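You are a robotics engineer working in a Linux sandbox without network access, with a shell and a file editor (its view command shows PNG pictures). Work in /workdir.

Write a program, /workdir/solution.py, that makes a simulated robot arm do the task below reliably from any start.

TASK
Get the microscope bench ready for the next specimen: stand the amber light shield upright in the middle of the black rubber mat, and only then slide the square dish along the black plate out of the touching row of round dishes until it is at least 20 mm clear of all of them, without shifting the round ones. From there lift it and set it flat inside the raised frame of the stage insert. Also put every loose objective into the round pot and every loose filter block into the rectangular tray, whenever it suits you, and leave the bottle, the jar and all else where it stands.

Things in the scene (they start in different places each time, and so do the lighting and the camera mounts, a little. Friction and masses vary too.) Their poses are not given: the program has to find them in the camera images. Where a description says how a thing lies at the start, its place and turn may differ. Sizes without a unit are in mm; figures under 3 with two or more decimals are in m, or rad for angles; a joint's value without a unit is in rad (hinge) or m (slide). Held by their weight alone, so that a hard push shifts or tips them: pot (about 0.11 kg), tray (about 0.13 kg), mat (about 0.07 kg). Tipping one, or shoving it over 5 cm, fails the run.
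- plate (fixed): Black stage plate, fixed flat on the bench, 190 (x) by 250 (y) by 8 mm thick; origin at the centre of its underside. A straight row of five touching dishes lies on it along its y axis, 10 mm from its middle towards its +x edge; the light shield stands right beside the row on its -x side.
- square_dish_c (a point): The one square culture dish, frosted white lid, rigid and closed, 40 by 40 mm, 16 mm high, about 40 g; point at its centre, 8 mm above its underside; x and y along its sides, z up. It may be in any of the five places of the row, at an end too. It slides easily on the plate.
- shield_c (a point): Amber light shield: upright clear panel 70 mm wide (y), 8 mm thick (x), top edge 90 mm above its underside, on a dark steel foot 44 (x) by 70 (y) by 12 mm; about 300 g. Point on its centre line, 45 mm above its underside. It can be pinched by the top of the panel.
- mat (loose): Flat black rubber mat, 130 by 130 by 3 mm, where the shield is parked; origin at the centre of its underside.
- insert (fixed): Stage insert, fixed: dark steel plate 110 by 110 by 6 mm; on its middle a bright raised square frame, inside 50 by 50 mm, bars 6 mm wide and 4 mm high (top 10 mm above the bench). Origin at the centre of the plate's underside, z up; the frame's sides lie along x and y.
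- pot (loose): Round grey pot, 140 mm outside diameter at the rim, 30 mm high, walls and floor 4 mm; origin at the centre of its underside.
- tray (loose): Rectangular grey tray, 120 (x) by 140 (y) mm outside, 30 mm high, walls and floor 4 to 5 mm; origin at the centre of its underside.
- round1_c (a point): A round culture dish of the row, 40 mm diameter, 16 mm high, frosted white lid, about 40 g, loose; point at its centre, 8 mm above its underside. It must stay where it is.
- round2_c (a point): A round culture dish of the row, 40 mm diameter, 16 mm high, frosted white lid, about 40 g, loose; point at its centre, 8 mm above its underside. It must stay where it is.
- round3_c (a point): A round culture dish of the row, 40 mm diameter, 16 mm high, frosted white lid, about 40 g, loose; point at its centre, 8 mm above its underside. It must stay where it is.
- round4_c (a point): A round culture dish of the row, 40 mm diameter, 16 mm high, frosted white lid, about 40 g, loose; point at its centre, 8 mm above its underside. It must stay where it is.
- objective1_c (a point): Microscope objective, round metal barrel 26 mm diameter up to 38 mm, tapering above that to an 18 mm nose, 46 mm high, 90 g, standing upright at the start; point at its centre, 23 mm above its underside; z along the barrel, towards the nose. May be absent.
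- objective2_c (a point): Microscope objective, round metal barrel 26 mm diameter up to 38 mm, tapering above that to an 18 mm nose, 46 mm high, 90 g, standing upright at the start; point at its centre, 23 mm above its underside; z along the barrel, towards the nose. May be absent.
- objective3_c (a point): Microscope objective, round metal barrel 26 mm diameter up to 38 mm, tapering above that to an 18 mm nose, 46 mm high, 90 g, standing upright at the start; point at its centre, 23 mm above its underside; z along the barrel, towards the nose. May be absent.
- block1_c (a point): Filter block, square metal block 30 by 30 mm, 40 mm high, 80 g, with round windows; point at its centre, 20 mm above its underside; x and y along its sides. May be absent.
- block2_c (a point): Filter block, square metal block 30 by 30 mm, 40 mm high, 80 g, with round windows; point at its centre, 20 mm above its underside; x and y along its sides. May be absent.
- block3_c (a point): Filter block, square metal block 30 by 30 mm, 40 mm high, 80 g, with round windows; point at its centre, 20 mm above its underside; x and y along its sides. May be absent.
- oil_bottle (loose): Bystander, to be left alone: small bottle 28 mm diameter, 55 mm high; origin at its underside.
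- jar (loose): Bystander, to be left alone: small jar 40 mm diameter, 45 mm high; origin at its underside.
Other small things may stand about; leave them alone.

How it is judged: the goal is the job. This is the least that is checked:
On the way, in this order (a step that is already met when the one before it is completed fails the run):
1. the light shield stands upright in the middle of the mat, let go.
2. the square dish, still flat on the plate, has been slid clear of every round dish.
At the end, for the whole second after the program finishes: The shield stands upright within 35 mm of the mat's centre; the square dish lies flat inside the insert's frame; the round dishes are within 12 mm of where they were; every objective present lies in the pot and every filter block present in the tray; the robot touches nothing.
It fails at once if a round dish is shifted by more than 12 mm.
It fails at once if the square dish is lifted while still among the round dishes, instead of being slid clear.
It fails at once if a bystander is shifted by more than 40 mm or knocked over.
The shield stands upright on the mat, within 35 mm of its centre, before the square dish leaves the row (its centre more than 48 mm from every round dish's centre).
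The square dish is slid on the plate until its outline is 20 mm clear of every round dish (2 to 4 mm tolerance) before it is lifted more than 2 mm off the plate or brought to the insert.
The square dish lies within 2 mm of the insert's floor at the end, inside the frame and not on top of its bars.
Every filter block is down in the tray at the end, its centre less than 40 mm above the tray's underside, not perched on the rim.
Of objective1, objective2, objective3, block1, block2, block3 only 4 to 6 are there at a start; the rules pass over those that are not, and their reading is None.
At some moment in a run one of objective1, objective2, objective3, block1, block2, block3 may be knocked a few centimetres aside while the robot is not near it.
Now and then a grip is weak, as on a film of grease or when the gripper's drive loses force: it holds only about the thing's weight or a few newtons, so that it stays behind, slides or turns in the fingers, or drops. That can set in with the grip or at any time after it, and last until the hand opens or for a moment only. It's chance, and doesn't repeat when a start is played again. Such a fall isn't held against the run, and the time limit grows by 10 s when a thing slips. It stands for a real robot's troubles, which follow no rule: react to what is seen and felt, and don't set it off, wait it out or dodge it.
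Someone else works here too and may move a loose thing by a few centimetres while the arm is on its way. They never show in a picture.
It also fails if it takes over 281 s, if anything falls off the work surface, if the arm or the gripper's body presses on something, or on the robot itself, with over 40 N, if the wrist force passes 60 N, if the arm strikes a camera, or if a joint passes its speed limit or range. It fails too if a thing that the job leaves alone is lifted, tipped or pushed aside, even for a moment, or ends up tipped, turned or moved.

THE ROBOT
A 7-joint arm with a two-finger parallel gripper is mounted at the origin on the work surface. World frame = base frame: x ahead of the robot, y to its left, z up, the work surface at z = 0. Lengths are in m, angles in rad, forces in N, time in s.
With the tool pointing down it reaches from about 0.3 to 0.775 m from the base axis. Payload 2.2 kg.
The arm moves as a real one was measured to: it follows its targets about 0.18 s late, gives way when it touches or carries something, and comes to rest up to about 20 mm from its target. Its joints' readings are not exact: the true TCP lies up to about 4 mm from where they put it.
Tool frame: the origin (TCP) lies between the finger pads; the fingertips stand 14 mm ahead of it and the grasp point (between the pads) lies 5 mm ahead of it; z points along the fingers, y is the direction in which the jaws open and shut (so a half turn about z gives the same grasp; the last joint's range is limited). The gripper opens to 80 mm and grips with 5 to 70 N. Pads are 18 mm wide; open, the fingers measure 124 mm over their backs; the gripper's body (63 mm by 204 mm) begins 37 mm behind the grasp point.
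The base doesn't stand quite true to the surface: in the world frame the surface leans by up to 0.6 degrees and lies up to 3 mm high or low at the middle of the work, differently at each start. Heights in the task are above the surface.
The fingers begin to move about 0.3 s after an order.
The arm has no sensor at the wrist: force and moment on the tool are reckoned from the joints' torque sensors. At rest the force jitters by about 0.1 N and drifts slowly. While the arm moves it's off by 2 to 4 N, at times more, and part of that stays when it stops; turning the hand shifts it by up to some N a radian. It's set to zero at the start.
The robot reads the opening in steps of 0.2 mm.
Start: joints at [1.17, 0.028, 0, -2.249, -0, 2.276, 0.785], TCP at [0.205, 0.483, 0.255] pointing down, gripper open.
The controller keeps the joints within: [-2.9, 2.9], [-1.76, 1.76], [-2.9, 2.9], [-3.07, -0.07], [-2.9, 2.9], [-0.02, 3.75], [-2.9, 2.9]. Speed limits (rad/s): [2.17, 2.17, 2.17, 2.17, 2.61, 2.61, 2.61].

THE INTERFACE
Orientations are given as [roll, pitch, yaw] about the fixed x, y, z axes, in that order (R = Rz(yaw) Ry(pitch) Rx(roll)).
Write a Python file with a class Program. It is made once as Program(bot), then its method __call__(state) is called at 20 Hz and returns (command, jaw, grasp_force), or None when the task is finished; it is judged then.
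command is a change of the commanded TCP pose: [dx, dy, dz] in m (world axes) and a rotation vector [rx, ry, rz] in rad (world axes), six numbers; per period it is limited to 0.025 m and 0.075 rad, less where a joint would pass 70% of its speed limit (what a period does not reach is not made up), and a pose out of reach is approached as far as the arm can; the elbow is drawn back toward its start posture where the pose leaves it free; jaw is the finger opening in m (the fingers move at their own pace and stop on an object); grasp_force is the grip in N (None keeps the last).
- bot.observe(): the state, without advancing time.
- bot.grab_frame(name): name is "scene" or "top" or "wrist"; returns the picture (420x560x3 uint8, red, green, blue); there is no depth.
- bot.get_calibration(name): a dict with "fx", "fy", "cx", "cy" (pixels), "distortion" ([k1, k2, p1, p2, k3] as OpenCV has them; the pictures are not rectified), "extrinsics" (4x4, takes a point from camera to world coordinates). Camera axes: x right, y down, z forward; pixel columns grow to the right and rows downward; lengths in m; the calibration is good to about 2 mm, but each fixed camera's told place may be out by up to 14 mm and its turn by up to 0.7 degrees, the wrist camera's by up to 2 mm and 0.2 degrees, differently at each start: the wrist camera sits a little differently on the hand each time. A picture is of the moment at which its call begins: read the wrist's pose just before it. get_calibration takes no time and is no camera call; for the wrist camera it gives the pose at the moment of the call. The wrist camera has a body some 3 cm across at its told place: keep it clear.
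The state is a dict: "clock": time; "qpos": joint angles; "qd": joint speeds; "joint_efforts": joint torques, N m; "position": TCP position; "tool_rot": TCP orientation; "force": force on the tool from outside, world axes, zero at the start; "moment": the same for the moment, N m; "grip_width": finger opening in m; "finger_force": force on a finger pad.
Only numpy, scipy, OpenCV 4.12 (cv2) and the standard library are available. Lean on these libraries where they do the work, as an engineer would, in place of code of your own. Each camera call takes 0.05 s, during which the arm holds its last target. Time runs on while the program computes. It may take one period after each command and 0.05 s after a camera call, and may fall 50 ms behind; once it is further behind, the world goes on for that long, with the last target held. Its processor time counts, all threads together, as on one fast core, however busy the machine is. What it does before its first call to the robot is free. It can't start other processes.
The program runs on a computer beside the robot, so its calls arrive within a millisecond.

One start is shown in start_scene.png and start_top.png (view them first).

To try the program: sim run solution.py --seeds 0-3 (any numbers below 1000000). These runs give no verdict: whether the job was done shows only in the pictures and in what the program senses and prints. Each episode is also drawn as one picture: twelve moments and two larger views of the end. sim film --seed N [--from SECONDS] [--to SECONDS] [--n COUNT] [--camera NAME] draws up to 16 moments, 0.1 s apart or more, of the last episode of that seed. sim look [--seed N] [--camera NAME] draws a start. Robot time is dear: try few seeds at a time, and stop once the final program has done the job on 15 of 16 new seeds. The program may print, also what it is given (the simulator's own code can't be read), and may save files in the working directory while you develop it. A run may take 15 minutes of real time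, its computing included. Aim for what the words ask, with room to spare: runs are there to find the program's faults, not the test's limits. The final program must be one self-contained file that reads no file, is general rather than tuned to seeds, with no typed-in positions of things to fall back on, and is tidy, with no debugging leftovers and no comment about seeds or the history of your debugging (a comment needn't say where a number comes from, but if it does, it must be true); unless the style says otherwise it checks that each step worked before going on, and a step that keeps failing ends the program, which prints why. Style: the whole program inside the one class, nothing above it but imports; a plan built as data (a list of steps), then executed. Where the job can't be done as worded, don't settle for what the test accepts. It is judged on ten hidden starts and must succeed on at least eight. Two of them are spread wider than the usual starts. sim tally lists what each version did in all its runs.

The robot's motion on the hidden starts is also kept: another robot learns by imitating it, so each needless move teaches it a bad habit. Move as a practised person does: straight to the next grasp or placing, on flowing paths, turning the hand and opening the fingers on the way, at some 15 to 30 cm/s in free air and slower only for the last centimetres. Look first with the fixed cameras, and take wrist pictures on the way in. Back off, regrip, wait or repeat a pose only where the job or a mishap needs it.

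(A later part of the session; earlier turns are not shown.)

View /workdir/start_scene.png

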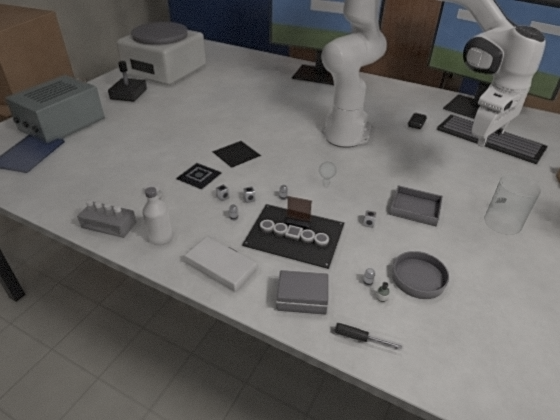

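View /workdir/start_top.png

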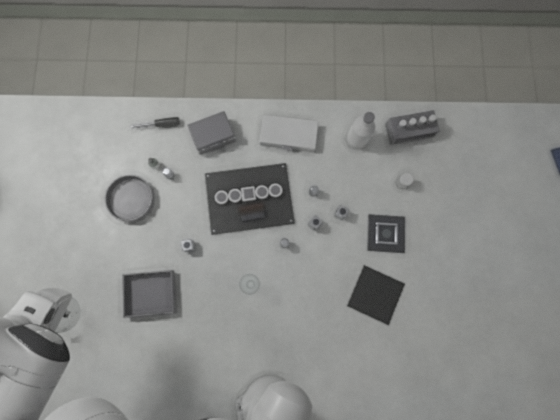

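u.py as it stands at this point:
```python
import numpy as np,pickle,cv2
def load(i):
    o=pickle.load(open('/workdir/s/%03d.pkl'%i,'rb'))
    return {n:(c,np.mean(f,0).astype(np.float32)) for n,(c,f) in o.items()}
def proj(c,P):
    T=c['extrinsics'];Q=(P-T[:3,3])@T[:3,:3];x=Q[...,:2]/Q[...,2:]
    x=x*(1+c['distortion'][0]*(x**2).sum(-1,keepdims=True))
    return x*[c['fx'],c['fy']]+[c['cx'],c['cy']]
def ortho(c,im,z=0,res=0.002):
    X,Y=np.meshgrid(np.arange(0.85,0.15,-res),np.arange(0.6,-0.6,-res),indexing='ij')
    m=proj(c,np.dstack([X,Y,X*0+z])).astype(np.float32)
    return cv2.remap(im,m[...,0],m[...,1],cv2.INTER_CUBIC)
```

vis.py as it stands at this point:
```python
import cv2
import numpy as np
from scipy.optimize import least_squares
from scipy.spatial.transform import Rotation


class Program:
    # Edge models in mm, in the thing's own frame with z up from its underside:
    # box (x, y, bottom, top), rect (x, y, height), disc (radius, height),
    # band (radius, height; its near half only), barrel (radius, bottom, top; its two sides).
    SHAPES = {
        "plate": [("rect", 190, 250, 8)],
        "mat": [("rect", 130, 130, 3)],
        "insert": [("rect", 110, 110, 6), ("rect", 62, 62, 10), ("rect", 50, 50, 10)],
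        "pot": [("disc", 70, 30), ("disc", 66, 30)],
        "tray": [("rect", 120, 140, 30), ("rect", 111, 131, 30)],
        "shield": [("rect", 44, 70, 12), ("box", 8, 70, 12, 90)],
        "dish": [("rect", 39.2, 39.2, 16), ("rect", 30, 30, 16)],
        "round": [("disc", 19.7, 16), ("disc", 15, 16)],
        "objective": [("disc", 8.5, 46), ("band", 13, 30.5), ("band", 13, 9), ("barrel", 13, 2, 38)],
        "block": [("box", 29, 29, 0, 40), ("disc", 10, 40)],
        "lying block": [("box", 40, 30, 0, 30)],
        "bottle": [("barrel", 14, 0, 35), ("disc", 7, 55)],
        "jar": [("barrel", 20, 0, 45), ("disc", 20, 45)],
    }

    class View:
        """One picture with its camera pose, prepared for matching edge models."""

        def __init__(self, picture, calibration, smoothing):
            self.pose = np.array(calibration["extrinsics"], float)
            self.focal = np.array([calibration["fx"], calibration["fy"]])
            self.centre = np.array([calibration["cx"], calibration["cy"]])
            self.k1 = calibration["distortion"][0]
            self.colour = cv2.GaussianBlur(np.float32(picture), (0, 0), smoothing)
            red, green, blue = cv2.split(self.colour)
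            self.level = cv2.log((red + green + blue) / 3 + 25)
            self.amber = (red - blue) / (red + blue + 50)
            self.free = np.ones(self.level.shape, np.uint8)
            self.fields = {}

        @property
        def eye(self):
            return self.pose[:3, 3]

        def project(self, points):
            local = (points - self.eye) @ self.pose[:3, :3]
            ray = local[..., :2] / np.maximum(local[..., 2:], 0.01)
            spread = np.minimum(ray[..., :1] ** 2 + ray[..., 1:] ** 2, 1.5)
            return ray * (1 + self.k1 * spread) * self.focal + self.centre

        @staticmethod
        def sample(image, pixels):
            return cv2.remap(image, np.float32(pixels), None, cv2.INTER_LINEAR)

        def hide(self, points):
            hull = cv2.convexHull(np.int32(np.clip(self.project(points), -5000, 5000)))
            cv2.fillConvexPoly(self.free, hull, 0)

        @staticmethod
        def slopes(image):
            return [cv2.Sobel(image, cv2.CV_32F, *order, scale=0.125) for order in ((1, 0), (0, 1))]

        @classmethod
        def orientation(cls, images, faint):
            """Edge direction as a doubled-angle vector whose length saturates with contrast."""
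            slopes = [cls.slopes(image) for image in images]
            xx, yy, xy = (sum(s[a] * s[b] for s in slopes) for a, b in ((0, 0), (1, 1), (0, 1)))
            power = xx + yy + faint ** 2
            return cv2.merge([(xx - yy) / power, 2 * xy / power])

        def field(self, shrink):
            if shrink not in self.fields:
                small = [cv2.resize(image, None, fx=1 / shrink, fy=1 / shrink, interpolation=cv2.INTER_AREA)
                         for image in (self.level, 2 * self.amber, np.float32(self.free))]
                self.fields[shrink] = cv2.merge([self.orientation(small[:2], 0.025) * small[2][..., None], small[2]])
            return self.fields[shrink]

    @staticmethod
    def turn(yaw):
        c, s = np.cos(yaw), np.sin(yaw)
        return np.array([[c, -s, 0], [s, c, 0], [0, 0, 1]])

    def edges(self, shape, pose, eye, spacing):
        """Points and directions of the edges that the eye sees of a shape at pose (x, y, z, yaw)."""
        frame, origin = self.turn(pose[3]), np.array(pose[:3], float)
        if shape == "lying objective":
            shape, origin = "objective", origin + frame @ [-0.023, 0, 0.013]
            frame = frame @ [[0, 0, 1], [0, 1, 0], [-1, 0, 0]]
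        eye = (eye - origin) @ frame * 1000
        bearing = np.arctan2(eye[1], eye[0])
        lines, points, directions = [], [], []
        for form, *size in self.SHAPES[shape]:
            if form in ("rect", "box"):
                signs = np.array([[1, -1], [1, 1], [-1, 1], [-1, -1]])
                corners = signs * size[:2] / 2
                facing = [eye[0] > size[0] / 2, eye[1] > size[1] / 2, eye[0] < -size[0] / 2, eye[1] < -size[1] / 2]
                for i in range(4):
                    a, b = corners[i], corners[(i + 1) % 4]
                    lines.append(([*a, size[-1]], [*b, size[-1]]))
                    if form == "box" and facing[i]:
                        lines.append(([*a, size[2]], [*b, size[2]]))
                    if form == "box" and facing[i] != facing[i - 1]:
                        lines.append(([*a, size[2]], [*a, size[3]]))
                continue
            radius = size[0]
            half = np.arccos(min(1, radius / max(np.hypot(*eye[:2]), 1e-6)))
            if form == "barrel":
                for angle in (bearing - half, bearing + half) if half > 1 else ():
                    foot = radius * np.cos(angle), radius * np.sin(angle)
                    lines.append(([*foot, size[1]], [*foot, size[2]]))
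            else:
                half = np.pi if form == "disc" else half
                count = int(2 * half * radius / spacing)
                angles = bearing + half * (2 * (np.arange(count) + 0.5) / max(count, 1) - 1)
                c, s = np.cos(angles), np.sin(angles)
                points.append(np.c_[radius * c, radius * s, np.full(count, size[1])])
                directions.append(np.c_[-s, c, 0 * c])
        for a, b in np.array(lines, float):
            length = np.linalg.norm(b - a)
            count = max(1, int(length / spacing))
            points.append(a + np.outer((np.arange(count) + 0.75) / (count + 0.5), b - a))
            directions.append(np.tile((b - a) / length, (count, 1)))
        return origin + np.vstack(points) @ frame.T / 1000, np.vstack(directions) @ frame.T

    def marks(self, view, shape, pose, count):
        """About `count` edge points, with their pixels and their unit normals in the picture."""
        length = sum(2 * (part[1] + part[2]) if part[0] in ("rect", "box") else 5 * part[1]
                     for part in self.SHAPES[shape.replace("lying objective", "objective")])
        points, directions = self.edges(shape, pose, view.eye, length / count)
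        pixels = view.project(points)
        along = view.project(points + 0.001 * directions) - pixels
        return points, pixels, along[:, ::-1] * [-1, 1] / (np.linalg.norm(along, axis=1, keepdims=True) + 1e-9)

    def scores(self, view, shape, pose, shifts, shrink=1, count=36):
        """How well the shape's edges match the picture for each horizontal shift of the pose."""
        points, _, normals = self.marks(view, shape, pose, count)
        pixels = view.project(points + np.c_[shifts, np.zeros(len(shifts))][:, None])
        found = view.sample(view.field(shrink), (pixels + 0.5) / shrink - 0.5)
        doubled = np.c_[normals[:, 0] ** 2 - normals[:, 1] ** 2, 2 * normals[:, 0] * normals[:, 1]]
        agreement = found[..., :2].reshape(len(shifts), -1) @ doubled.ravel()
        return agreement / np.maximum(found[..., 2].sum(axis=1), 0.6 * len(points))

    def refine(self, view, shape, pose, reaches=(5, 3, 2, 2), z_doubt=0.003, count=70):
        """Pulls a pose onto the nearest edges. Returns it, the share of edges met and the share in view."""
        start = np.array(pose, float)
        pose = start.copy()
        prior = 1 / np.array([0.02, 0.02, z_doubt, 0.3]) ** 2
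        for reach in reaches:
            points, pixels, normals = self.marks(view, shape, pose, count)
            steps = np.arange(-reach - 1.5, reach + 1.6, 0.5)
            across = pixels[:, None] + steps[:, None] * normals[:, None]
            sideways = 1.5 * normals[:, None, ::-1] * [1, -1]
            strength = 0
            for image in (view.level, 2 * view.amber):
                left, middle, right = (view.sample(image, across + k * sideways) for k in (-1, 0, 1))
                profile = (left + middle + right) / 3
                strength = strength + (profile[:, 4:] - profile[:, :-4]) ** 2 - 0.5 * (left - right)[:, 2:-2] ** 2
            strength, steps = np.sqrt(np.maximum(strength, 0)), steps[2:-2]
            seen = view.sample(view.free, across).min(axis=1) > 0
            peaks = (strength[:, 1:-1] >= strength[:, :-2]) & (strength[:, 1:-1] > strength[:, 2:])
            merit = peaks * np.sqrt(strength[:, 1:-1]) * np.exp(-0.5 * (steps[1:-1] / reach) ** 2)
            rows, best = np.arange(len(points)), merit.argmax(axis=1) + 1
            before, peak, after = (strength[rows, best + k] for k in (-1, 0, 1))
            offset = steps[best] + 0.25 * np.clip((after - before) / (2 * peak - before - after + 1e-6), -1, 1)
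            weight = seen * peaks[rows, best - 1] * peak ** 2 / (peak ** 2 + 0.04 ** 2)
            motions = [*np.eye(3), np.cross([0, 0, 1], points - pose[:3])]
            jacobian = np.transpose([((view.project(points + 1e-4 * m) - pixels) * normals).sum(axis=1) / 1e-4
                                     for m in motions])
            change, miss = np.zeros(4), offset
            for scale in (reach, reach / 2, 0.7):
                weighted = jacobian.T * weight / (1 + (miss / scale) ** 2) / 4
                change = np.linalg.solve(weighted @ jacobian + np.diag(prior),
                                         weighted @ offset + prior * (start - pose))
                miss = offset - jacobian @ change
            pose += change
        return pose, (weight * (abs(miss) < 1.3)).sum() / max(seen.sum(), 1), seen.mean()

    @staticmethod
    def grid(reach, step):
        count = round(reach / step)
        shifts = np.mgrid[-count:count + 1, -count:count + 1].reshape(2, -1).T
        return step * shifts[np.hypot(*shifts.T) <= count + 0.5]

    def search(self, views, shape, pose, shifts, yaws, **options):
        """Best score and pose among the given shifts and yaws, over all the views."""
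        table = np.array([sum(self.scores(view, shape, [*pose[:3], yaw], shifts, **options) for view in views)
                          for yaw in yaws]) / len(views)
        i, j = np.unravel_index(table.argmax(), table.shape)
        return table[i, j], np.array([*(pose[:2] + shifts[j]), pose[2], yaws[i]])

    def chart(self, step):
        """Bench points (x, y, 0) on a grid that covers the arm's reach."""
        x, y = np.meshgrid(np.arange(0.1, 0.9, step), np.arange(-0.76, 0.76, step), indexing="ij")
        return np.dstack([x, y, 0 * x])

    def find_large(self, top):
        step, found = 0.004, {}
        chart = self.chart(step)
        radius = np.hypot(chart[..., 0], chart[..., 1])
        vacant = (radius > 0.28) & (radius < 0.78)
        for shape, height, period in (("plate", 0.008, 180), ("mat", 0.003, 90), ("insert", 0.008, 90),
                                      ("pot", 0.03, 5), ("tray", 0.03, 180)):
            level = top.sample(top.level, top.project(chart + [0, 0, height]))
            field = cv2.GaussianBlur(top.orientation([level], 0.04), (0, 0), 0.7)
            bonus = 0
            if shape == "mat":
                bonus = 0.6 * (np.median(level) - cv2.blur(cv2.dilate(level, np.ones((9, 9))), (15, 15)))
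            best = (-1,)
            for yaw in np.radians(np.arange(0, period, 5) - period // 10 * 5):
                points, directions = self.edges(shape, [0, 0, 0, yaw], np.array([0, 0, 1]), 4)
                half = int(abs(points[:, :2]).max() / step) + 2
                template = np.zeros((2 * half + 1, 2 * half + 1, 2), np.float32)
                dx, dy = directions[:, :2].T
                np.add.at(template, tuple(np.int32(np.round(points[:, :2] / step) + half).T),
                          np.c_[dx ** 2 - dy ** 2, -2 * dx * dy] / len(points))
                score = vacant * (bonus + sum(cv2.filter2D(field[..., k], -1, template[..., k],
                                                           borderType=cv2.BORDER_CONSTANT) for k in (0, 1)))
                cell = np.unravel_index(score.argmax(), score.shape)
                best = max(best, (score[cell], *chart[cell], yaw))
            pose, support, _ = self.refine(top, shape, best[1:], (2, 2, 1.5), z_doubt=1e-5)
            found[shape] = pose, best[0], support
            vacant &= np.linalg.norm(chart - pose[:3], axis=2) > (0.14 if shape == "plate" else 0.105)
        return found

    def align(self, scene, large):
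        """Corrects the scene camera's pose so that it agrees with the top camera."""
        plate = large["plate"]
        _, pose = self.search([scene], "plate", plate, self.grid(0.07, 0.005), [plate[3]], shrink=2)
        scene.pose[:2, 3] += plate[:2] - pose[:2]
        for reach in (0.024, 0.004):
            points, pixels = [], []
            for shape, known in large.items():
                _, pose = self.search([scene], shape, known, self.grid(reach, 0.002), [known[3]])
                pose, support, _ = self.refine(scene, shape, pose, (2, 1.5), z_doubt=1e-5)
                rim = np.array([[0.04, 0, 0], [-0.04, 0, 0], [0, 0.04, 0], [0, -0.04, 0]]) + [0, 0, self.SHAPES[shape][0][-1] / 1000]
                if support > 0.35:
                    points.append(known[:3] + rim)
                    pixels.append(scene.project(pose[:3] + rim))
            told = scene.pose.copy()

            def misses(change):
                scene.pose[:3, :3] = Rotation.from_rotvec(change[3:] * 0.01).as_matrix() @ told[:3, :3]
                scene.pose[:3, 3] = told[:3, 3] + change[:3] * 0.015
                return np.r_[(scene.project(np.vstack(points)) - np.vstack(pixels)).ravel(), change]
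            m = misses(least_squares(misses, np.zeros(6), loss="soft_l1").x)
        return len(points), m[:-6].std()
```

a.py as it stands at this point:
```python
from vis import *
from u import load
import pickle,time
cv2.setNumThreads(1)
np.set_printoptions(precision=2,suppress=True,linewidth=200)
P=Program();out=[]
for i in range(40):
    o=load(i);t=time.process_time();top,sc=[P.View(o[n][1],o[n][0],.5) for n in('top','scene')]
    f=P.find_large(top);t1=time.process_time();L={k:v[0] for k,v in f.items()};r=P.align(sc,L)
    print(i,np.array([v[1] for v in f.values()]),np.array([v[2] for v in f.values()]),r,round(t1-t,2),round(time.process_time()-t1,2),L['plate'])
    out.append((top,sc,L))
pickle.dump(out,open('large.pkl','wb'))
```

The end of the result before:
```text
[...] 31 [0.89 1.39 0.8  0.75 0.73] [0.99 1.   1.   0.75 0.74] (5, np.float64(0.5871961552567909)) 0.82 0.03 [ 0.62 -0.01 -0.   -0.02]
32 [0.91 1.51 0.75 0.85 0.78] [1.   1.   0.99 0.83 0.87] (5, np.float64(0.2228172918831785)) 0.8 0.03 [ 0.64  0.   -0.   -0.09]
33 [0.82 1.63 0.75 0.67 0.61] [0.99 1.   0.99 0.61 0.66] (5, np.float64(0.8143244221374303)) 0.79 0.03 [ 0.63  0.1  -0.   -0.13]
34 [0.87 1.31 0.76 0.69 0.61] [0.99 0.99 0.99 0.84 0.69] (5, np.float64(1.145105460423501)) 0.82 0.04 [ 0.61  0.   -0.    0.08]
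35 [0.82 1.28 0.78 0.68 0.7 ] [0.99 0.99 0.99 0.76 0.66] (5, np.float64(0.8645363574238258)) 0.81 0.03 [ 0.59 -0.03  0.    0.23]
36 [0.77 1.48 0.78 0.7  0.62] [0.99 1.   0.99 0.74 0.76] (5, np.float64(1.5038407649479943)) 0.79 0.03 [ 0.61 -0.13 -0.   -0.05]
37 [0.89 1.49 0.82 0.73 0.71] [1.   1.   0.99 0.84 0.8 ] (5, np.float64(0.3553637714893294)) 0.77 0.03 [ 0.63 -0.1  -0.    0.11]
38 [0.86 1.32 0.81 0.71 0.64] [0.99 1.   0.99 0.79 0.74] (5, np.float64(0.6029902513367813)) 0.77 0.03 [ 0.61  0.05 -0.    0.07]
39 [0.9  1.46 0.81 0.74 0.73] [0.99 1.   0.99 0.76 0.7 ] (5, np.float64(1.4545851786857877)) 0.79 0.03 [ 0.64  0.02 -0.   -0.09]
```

```bash
cd /workdir; python3 - <<'E'
s=open('vis.py').read()
s=s[:s.index('    def align(')]+'''    def align(self, top, scene, large):
        """Adjusts the poses of both fixed cameras until they agree on the large things."""
        plate = large["plate"]
        _, seen = self.search([scene], "plate", plate, self.grid(0.07, 0.005), [plate[3]], shrink=2)
        guesses = {shape: pose + np.r_[(seen - plate)[:2], 0, 0] for shape, pose in large.items()}
        for reach in (0.024, 0.006):
            points, pixels = [], []
            for shape, known in large.items():
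                _, pose = self.search([scene], shape, guesses[shape], self.grid(reach, 0.002), [known[3]])
                pose, support, _ = self.refine(scene, shape, pose, (2, 1.5), z_doubt=1e-5)
                height = self.SHAPES[shape][0][-1] / 1000
                spots = [(0, 0)] if shape != "plate" else [(x, y) for x in (-0.095, 0.095) for y in (-0.125, 0.125)]
                for spot in spots if support > 0.35 else ():
                    above, aslant = (p[:3] + self.turn(p[3]) @ [*spot, height] for p in (known, pose))
                    points.append(above)
                    pixels.append([top.project(above), scene.project(aslant)])
            told = [top.pose.copy(), scene.pose.copy()]

            def misses(change):
                for view, pose, own in zip((top, scene), told, change[:12].reshape(2, 6)):
                    view.pose[:3, :3] = Rotation.from_rotvec(0.007 * own[3:]).as_matrix() @ pose[:3, :3]
                    view.pose[:3, 3] = pose[:3, 3] + 0.008 * own[:3]
                moved = points + 0.01 * change[12:].reshape(-1, 2) @ np.eye(2, 3)
                errors = np.stack([top.project(moved), scene.project(moved)], axis=1) - pixels
                return np.r_[errors.ravel() / 0.3, change[:12]]

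            centres = {shape: top.project(pose[:3]) for shape, pose in large.items()}
            m=misses(least_squares(misses, np.zeros(12 + 2 * len(points)), loss="soft_l1", max_nfev=15).x)
            for shape, pose in large.items():
                pose[:3] = top.ground(centres[shape], 0)
                pose[:] = self.refine(top, shape, pose, (1.5, 1.5), z_doubt=1e-5)[0]
            guesses = large
        return len(points), m[:-12].std()*.3
'''
s=s.replace('''        @staticmethod
        def sample(''','''        def ground(self, pixel, height):
            """The point at the given height that a pixel shows."""
            bent = (pixel - self.centre) / self.focal
            ray = self.pose[:3, :3] @ [*bent / (1 + self.k1 * bent @ bent), 1]
            return self.eye + ray * (height - self.eye[2]) / ray[2]

        @staticmethod
        def sample(''')
open('vis.py','w').write(s)
E
sed -i 's/P.align(sc,L)/P.align(top,sc,L)/' a.py; OMP_NUM_THREADS=1 python3 a.py | cut -d'(' -f2- | head -20
cat > b.py <<'E'
from vis import *
import pickle
P=Program();D=pickle.load(open('large.pkl','rb'));ch=P.chart(.003);T=[]
for i in (1,6,17,21,26,35,33,36):
    top,sc,L=D[i];row=[]
    E=[]
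    for v in (top,sc):
        e=cv2.GaussianBlur(v.level,(0,0),.7)-cv2.GaussianBlur(v.level,(0,0),1.8)
        E.append(v.sample(abs(e),v.project(ch+[0,0,.02]))[::-1,::-1][:220,50:-50])
    T.append(np.hstack([np.sqrt(E[0]/.08)*255,np.sqrt(E[1]/.08)*255]).clip(0,255).astype(np.uint8))
cv2.imwrite('m.png',np.vstack([np.hstack(T[j:j+2]) for j in range(0,8,2)]))
E
python3 b.py
```

View /workdir/m.png

```text
8, np.float64(0.21379854001772466)) 0.84 0.09 [ 0.61  0.09 -0.   -0.25]
8, np.float64(0.11793831905182628)) 0.75 0.08 [ 0.6   0.03 -0.    0.22]
8, np.float64(0.4551406924885966)) 0.76 0.09 [ 0.67  0.09 -0.   -0.21]
8, np.float64(0.6966269505126523)) 0.78 0.08 [ 0.6   0.08 -0.    0.04]
8, np.float64(0.26615562555395667)) 0.78 0.08 [ 0.64 -0.11 -0.   -0.21]
8, np.float64(0.2610020837046916)) 0.76 0.07 [ 0.58  0.12 -0.   -0.12]
8, np.float64(0.5459412223832967)) 0.75 0.08 [ 0.68 -0.03 -0.   -0.06]
8, np.float64(0.25411179382059584)) 0.77 0.09 [ 0.57  0.05 -0.   -0.13]
8, np.float64(0.4328904524818217)) 0.77 0.08 [ 0.61  0.04 -0.    0.15]
8, np.float64(0.22696065623133826)) 0.76 0.07 [ 0.58  0.08 -0.    0.13]
8, np.float64(0.13747060186671972)) 0.74 0.07 [ 0.59 -0.03 -0.   -0.18]
8, np.float64(0.3025809906585237)) 0.73 0.08 [ 0.57 -0.02 -0.   -0.23]
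8, np.float64(0.7113351303598042)) 0.77 0.09 [ 0.63 -0.01 -0.   -0.14]
8, np.float64(0.44713716777983886)) 0.78 0.09 [ 0.66  0.07 -0.   -0.12]
8, np.float64(0.455890655293837)) 0.78 0.09 [0.63 0.04 0.   0.2 ]
8, np.float64(0.7136557672201366)) 0.77 0.08 [ 0.61 -0.05 -0.   -0.23]
8, np.float64(0.587348909304309)) 0.76 0.08 [ 0.65 -0.04 -0.   -0.08]
8, np.float64(0.08323459737648622)) 0.75 0.08 [ 0.51 -0.01 -0.   -0.07]
8, np.float64(0.07716698594615969)) 0.77 0.07 [ 0.64 -0.01 -0.   -0.21]
8, np.float64(0.5361873586773432)) 0.74 0.08 [ 0.59  0.1  -0.   -0.21]
```

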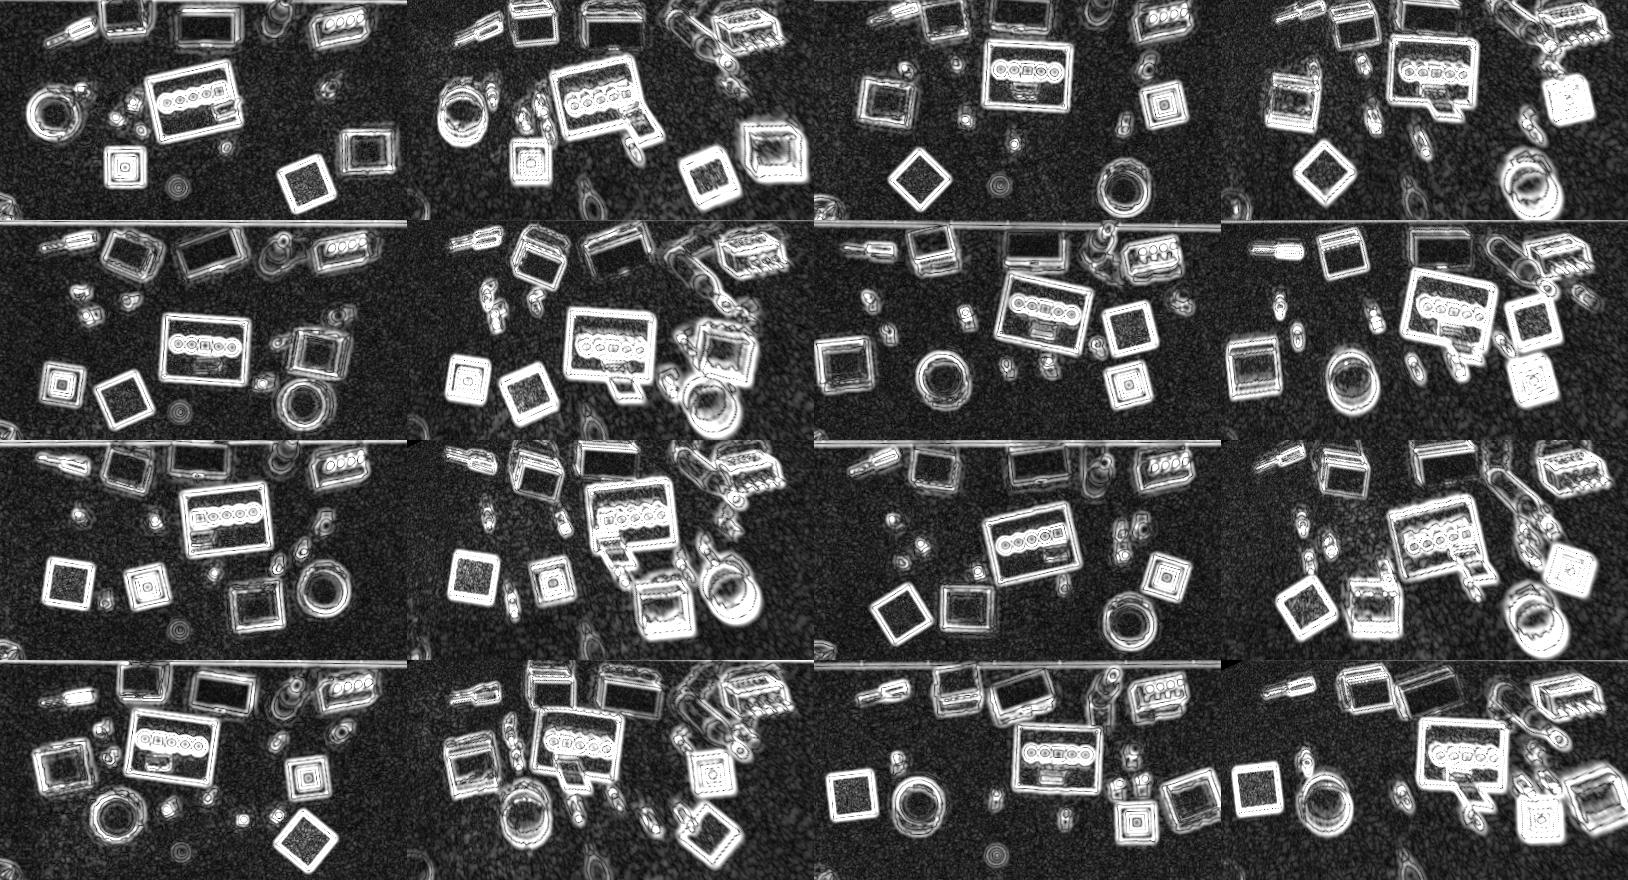

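```bash
cd /workdir; python3 - <<'E'
s=open('vis.py').read()
s=s.replace('("rect", 190, 250, 8)','("slab", 190, 250, 0, 8)').replace('("rect", 130, 130, 3)','("slab", 130, 130, 0, 3)').replace('("rect", 110, 110, 6)','("slab", 110, 110, 0, 6)')
s=s.replace('in ("rect", "box")','in ("rect", "box", "slab")')
s=s.replace('''                    lines.append(([*a, size[-1]], [*b, size[-1]]))
                    if form == "box" and facing[i]:''','''                    if form != "slab" or not facing[i]:
                        lines.append(([*a, size[-1]], [*b, size[-1]]))
                    if form != "rect" and facing[i]:''')
s=s.replace('''                spots = [(0, 0)] if shape != "plate" else [(x, y) for x in (-0.095, 0.095) for y in (-0.125, 0.125)]
''','''                spots = [(0, 0)]
''')
open('vis.py','w').write(s)
E
OMP_NUM_THREADS=1 python3 a.py | cut -d'(' -f2- | head -20
cat > b.py <<'E'
from vis import *
import pickle,time
from scipy import ndimage
np.set_printoptions(precision=2,suppress=True,linewidth=200)
P=Program();D=pickle.load(open('large.pkl','rb'));ch=P.chart(.003);out=[]
SZ=dict(plate=(.095,.125),mat=(.065,.065),insert=(.055,.055),tray=(.06,.07))
for i,(top,sc,L) in enumerate(D):
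    t=time.process_time()
    g=np.hypot(*top.slopes(top.level)); 
    r=np.hypot(ch[...,0],ch[...,1]);ok=(r>.3)&(r<.78)&(ch[...,0]<.76)&(ch[...,0]>.22)
    for k,p in L.items():
        q=abs((ch-p[:3])@P.turn(p[3]))
        ok&=(np.hypot(q[...,0],q[...,1])>.08) if k=='pot' else ((q[...,0]>SZ[k][0]+.01)|(q[...,1]>SZ[k][1]+.01))
    e=top.sample(cv2.blur(g,(9,9)),top.project(ch+[0,0,.025]));ok&=e>.012
    cell=np.argwhere(ok);xy=ch[ok][:,:2];tile=cell[:,0]//33*100+cell[:,1]//33
    S={k:np.zeros((2,len(xy))) for k in('objective','block','bottle','jar')}
    for tl in np.unique(tile):
        m=tile==tl;c=xy[m].mean(0)
        for k in S:
            sc_=np.array([[P.scores(v,k,[*c,0,y],xy[m]-c) for v in(top,sc)] for y in (np.radians([0,22,45,67]) if k=='block' else [0])])
            S[k][:,m]=sc_[sc_.sum(1).argmax(0),:,np.arange(m.sum())].T
    best=np.max([s.mean(0) for s in S.values()],0);n=0
    while best.max()>.2 and n<14:
        j=best.argmax();near=np.linalg.norm(xy-xy[j],axis=1)<.012;n+=1
        f=[S[k].mean(0)[near].max() for k in S]
        crops=[]
        for v in(top,sc):
            u=v.project(np.r_[xy[j],.022]);crops.append(cv2.resize(cv2.getRectSubPix(v.colour,(24,24),tuple(u))*170/np.median(v.colour[120:300]),None,fx=2.5,fy=2.5,interpolation=cv2.INTER_CUBIC))
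        out.append((i,xy[j],f,np.vstack(crops)));best[np.linalg.norm(xy-xy[j],axis=1)<.035]=0
    if i<3:print(len(xy),time.process_time()-t)
rows=[]
for i in range(40):
    t=[np.zeros((150,60,3))]*14
    for n,o in enumerate([o for o in out if o[0]==i]):
        im=np.vstack([o[3][...,::-1],np.full((30,60,3),255)]).clip(0,255).astype(np.uint8).copy();f=np.int32(np.array(o[2])*100)
        cv2.putText(im,'o%d b%d'%(f[0],f[1]),(0,132),0,.38,(0,0,255));cv2.putText(im,'t%d j%d'%(f[2],f[3]),(0,146),0,.38,(255,0,0));t[n]=im
    rows.append(np.hstack(t))
cv2.imwrite('m.png',np.uint8(np.vstack([np.hstack(rows[j:j+2]) for j in range(0,20,2)])))
E
OMP_NUM_THREADS=1 python3 b.py
```

View /workdir/m.png

```text
5, np.float64(0.3849850792840683)) 0.69 0.06 [ 0.6   0.1  -0.   -0.25]
5, np.float64(0.2181994303422678)) 0.68 0.07 [ 0.59  0.03 -0.    0.22]
5, np.float64(0.5886088110904093)) 0.68 0.07 [ 0.66  0.09 -0.   -0.21]
5, np.float64(1.011856741098095)) 0.69 0.07 [ 0.59  0.09 -0.    0.04]
5, np.float64(0.5963189476270087)) 0.69 0.06 [ 0.65 -0.12 -0.   -0.21]
5, np.float64(0.5107570301207975)) 0.7 0.07 [ 0.57  0.12 -0.   -0.12]
5, np.float64(0.676321836064936)) 0.74 0.07 [ 0.67 -0.03 -0.   -0.05]
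5, np.float64(0.3162477631273415)) 0.71 0.06 [ 0.57  0.06 -0.   -0.13]
5, np.float64(0.3051849953896848)) 0.7 0.07 [ 0.6   0.04 -0.    0.15]
5, np.float64(0.4586357953358148)) 0.72 0.07 [ 0.58  0.08 -0.    0.13]
5, np.float64(0.09943108255371351)) 0.74 0.07 [ 0.58 -0.03 -0.   -0.18]
5, np.float64(0.24512526506112622)) 0.74 0.07 [ 0.58 -0.01 -0.   -0.22]
5, np.float64(0.7492648691727894)) 0.72 0.07 [ 0.63 -0.   -0.   -0.13]
5, np.float64(0.3206373893115016)) 0.73 0.07 [ 0.64  0.07 -0.   -0.12]
5, np.float64(0.5850957085421558)) 0.71 0.07 [ 0.64  0.05 -0.    0.2 ]
5, np.float64(0.8400603793653948)) 0.73 0.07 [ 0.59 -0.05 -0.   -0.23]
5, np.float64(0.6948061899612173)) 0.72 0.07 [ 0.63 -0.04 -0.   -0.08]
5, np.float64(0.10243878470307663)) 0.71 0.06 [ 0.5  -0.   -0.   -0.07]
5, np.float64(0.18030281573107235)) 0.7 0.06 [ 0.63 -0.01 -0.   -0.21]
5, np.float64(0.689834915464215)) 0.72 0.06 [ 0.58  0.1  -0.   -0.21]
10454 0.604308712
9295 0.5501296520000001
10584 0.5952622379999999
```

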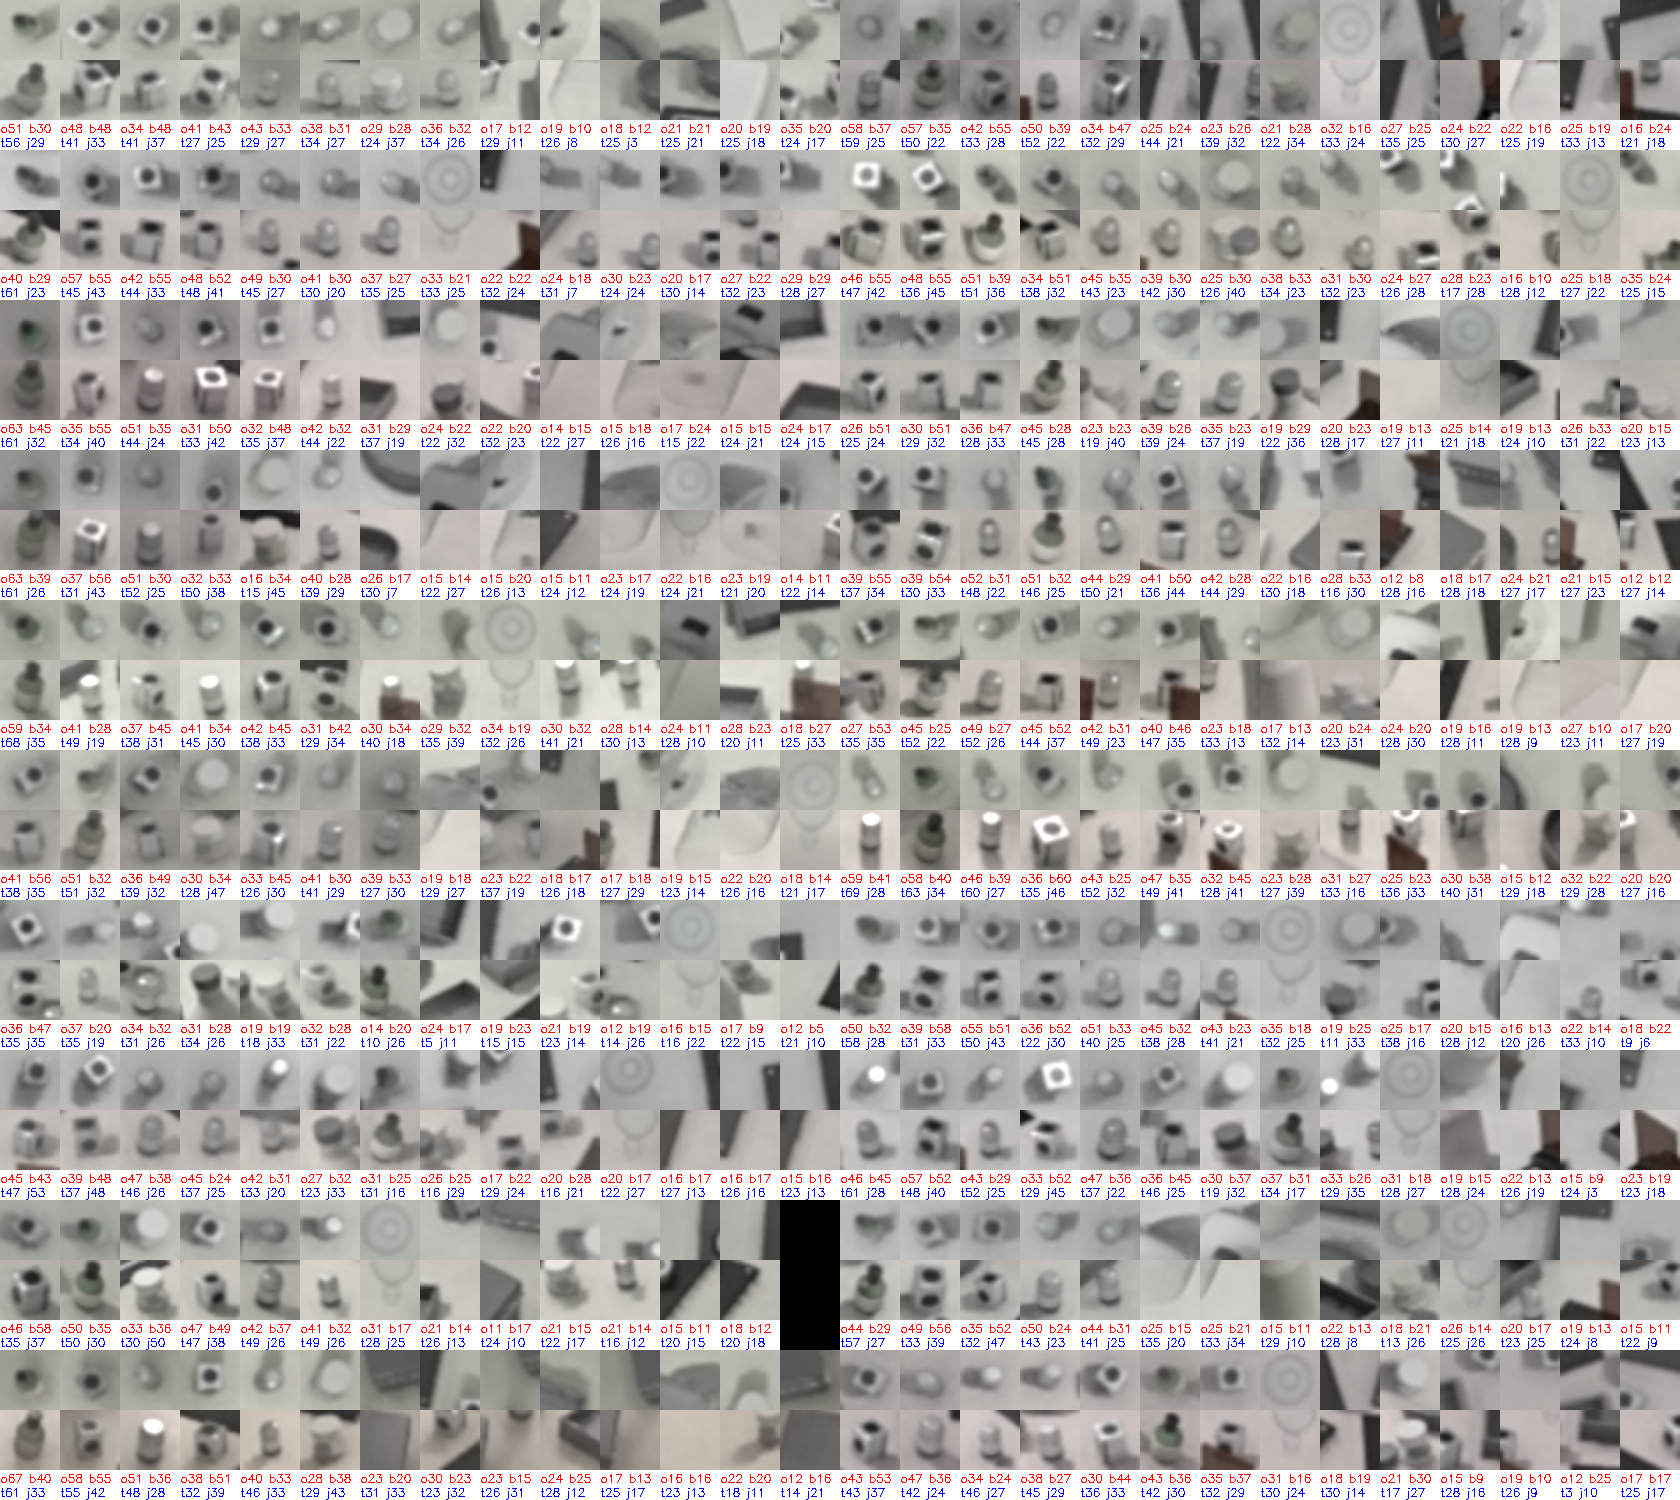

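```bash
cd /workdir; cat > c.py <<'E'
from vis import *
from u import load
import pickle
np.set_printoptions(precision=1,suppress=True,linewidth=200)
P=Program();D=pickle.load(open('large.pkl','rb'));T=[]
for i in (3,12,15,6):
    top,sc,L=D[i];o=load(i)
    for v,n in((top,'top'),(sc,'scene')):
        print(i,n,(v.eye-o[n][0]['extrinsics'][:3,3])*1000,Rotation.from_matrix(v.pose[:3,:3]@o[n][0]['extrinsics'][:3,:3].T).as_rotvec(degrees=True))
        im=cv2.resize(np.uint8((v.colour[...,::-1]*1.4).clip(0,255)),None,fx=2,fy=2,interpolation=cv2.INTER_CUBIC)
        for k,p in L.items():
            for q in P.marks(v,k,p,70)[1]:im[int(q[1]*2+1),int(q[0]*2+1)]=(0,255,0)
        T.append(im[240:660,130:1030])
cv2.imwrite('m.png',np.vstack([np.hstack(T[j:j+2]) for j in range(0,8,2)]))
E
python3 c.py
```

View /workdir/m.png

```text
3 top [-1.9 -0.8  6.4] [0.4 0.4 0. ]
3 scene [ 1.9  0.8 -4.4] [-0.1  0.9 -0. ]
12 top [0.1 9.5 8. ] [0.2 0.4 2.4]
12 scene [-0.1 -9.5 -3.9] [ 2.1  1.3 -0.4]
15 top [-2.5 -5.9  2. ] [ 0.2  0.8 -0. ]
15 scene [ 2.5  5.9 -4.7] [-0.6  0.9 -0.2]
6 top [ 2.7  3.7 -2.9] [-0.5 -0.8 -0.1]
6 scene [-2.7 -3.7  7.6] [-0.1 -0.7  0.2]
```

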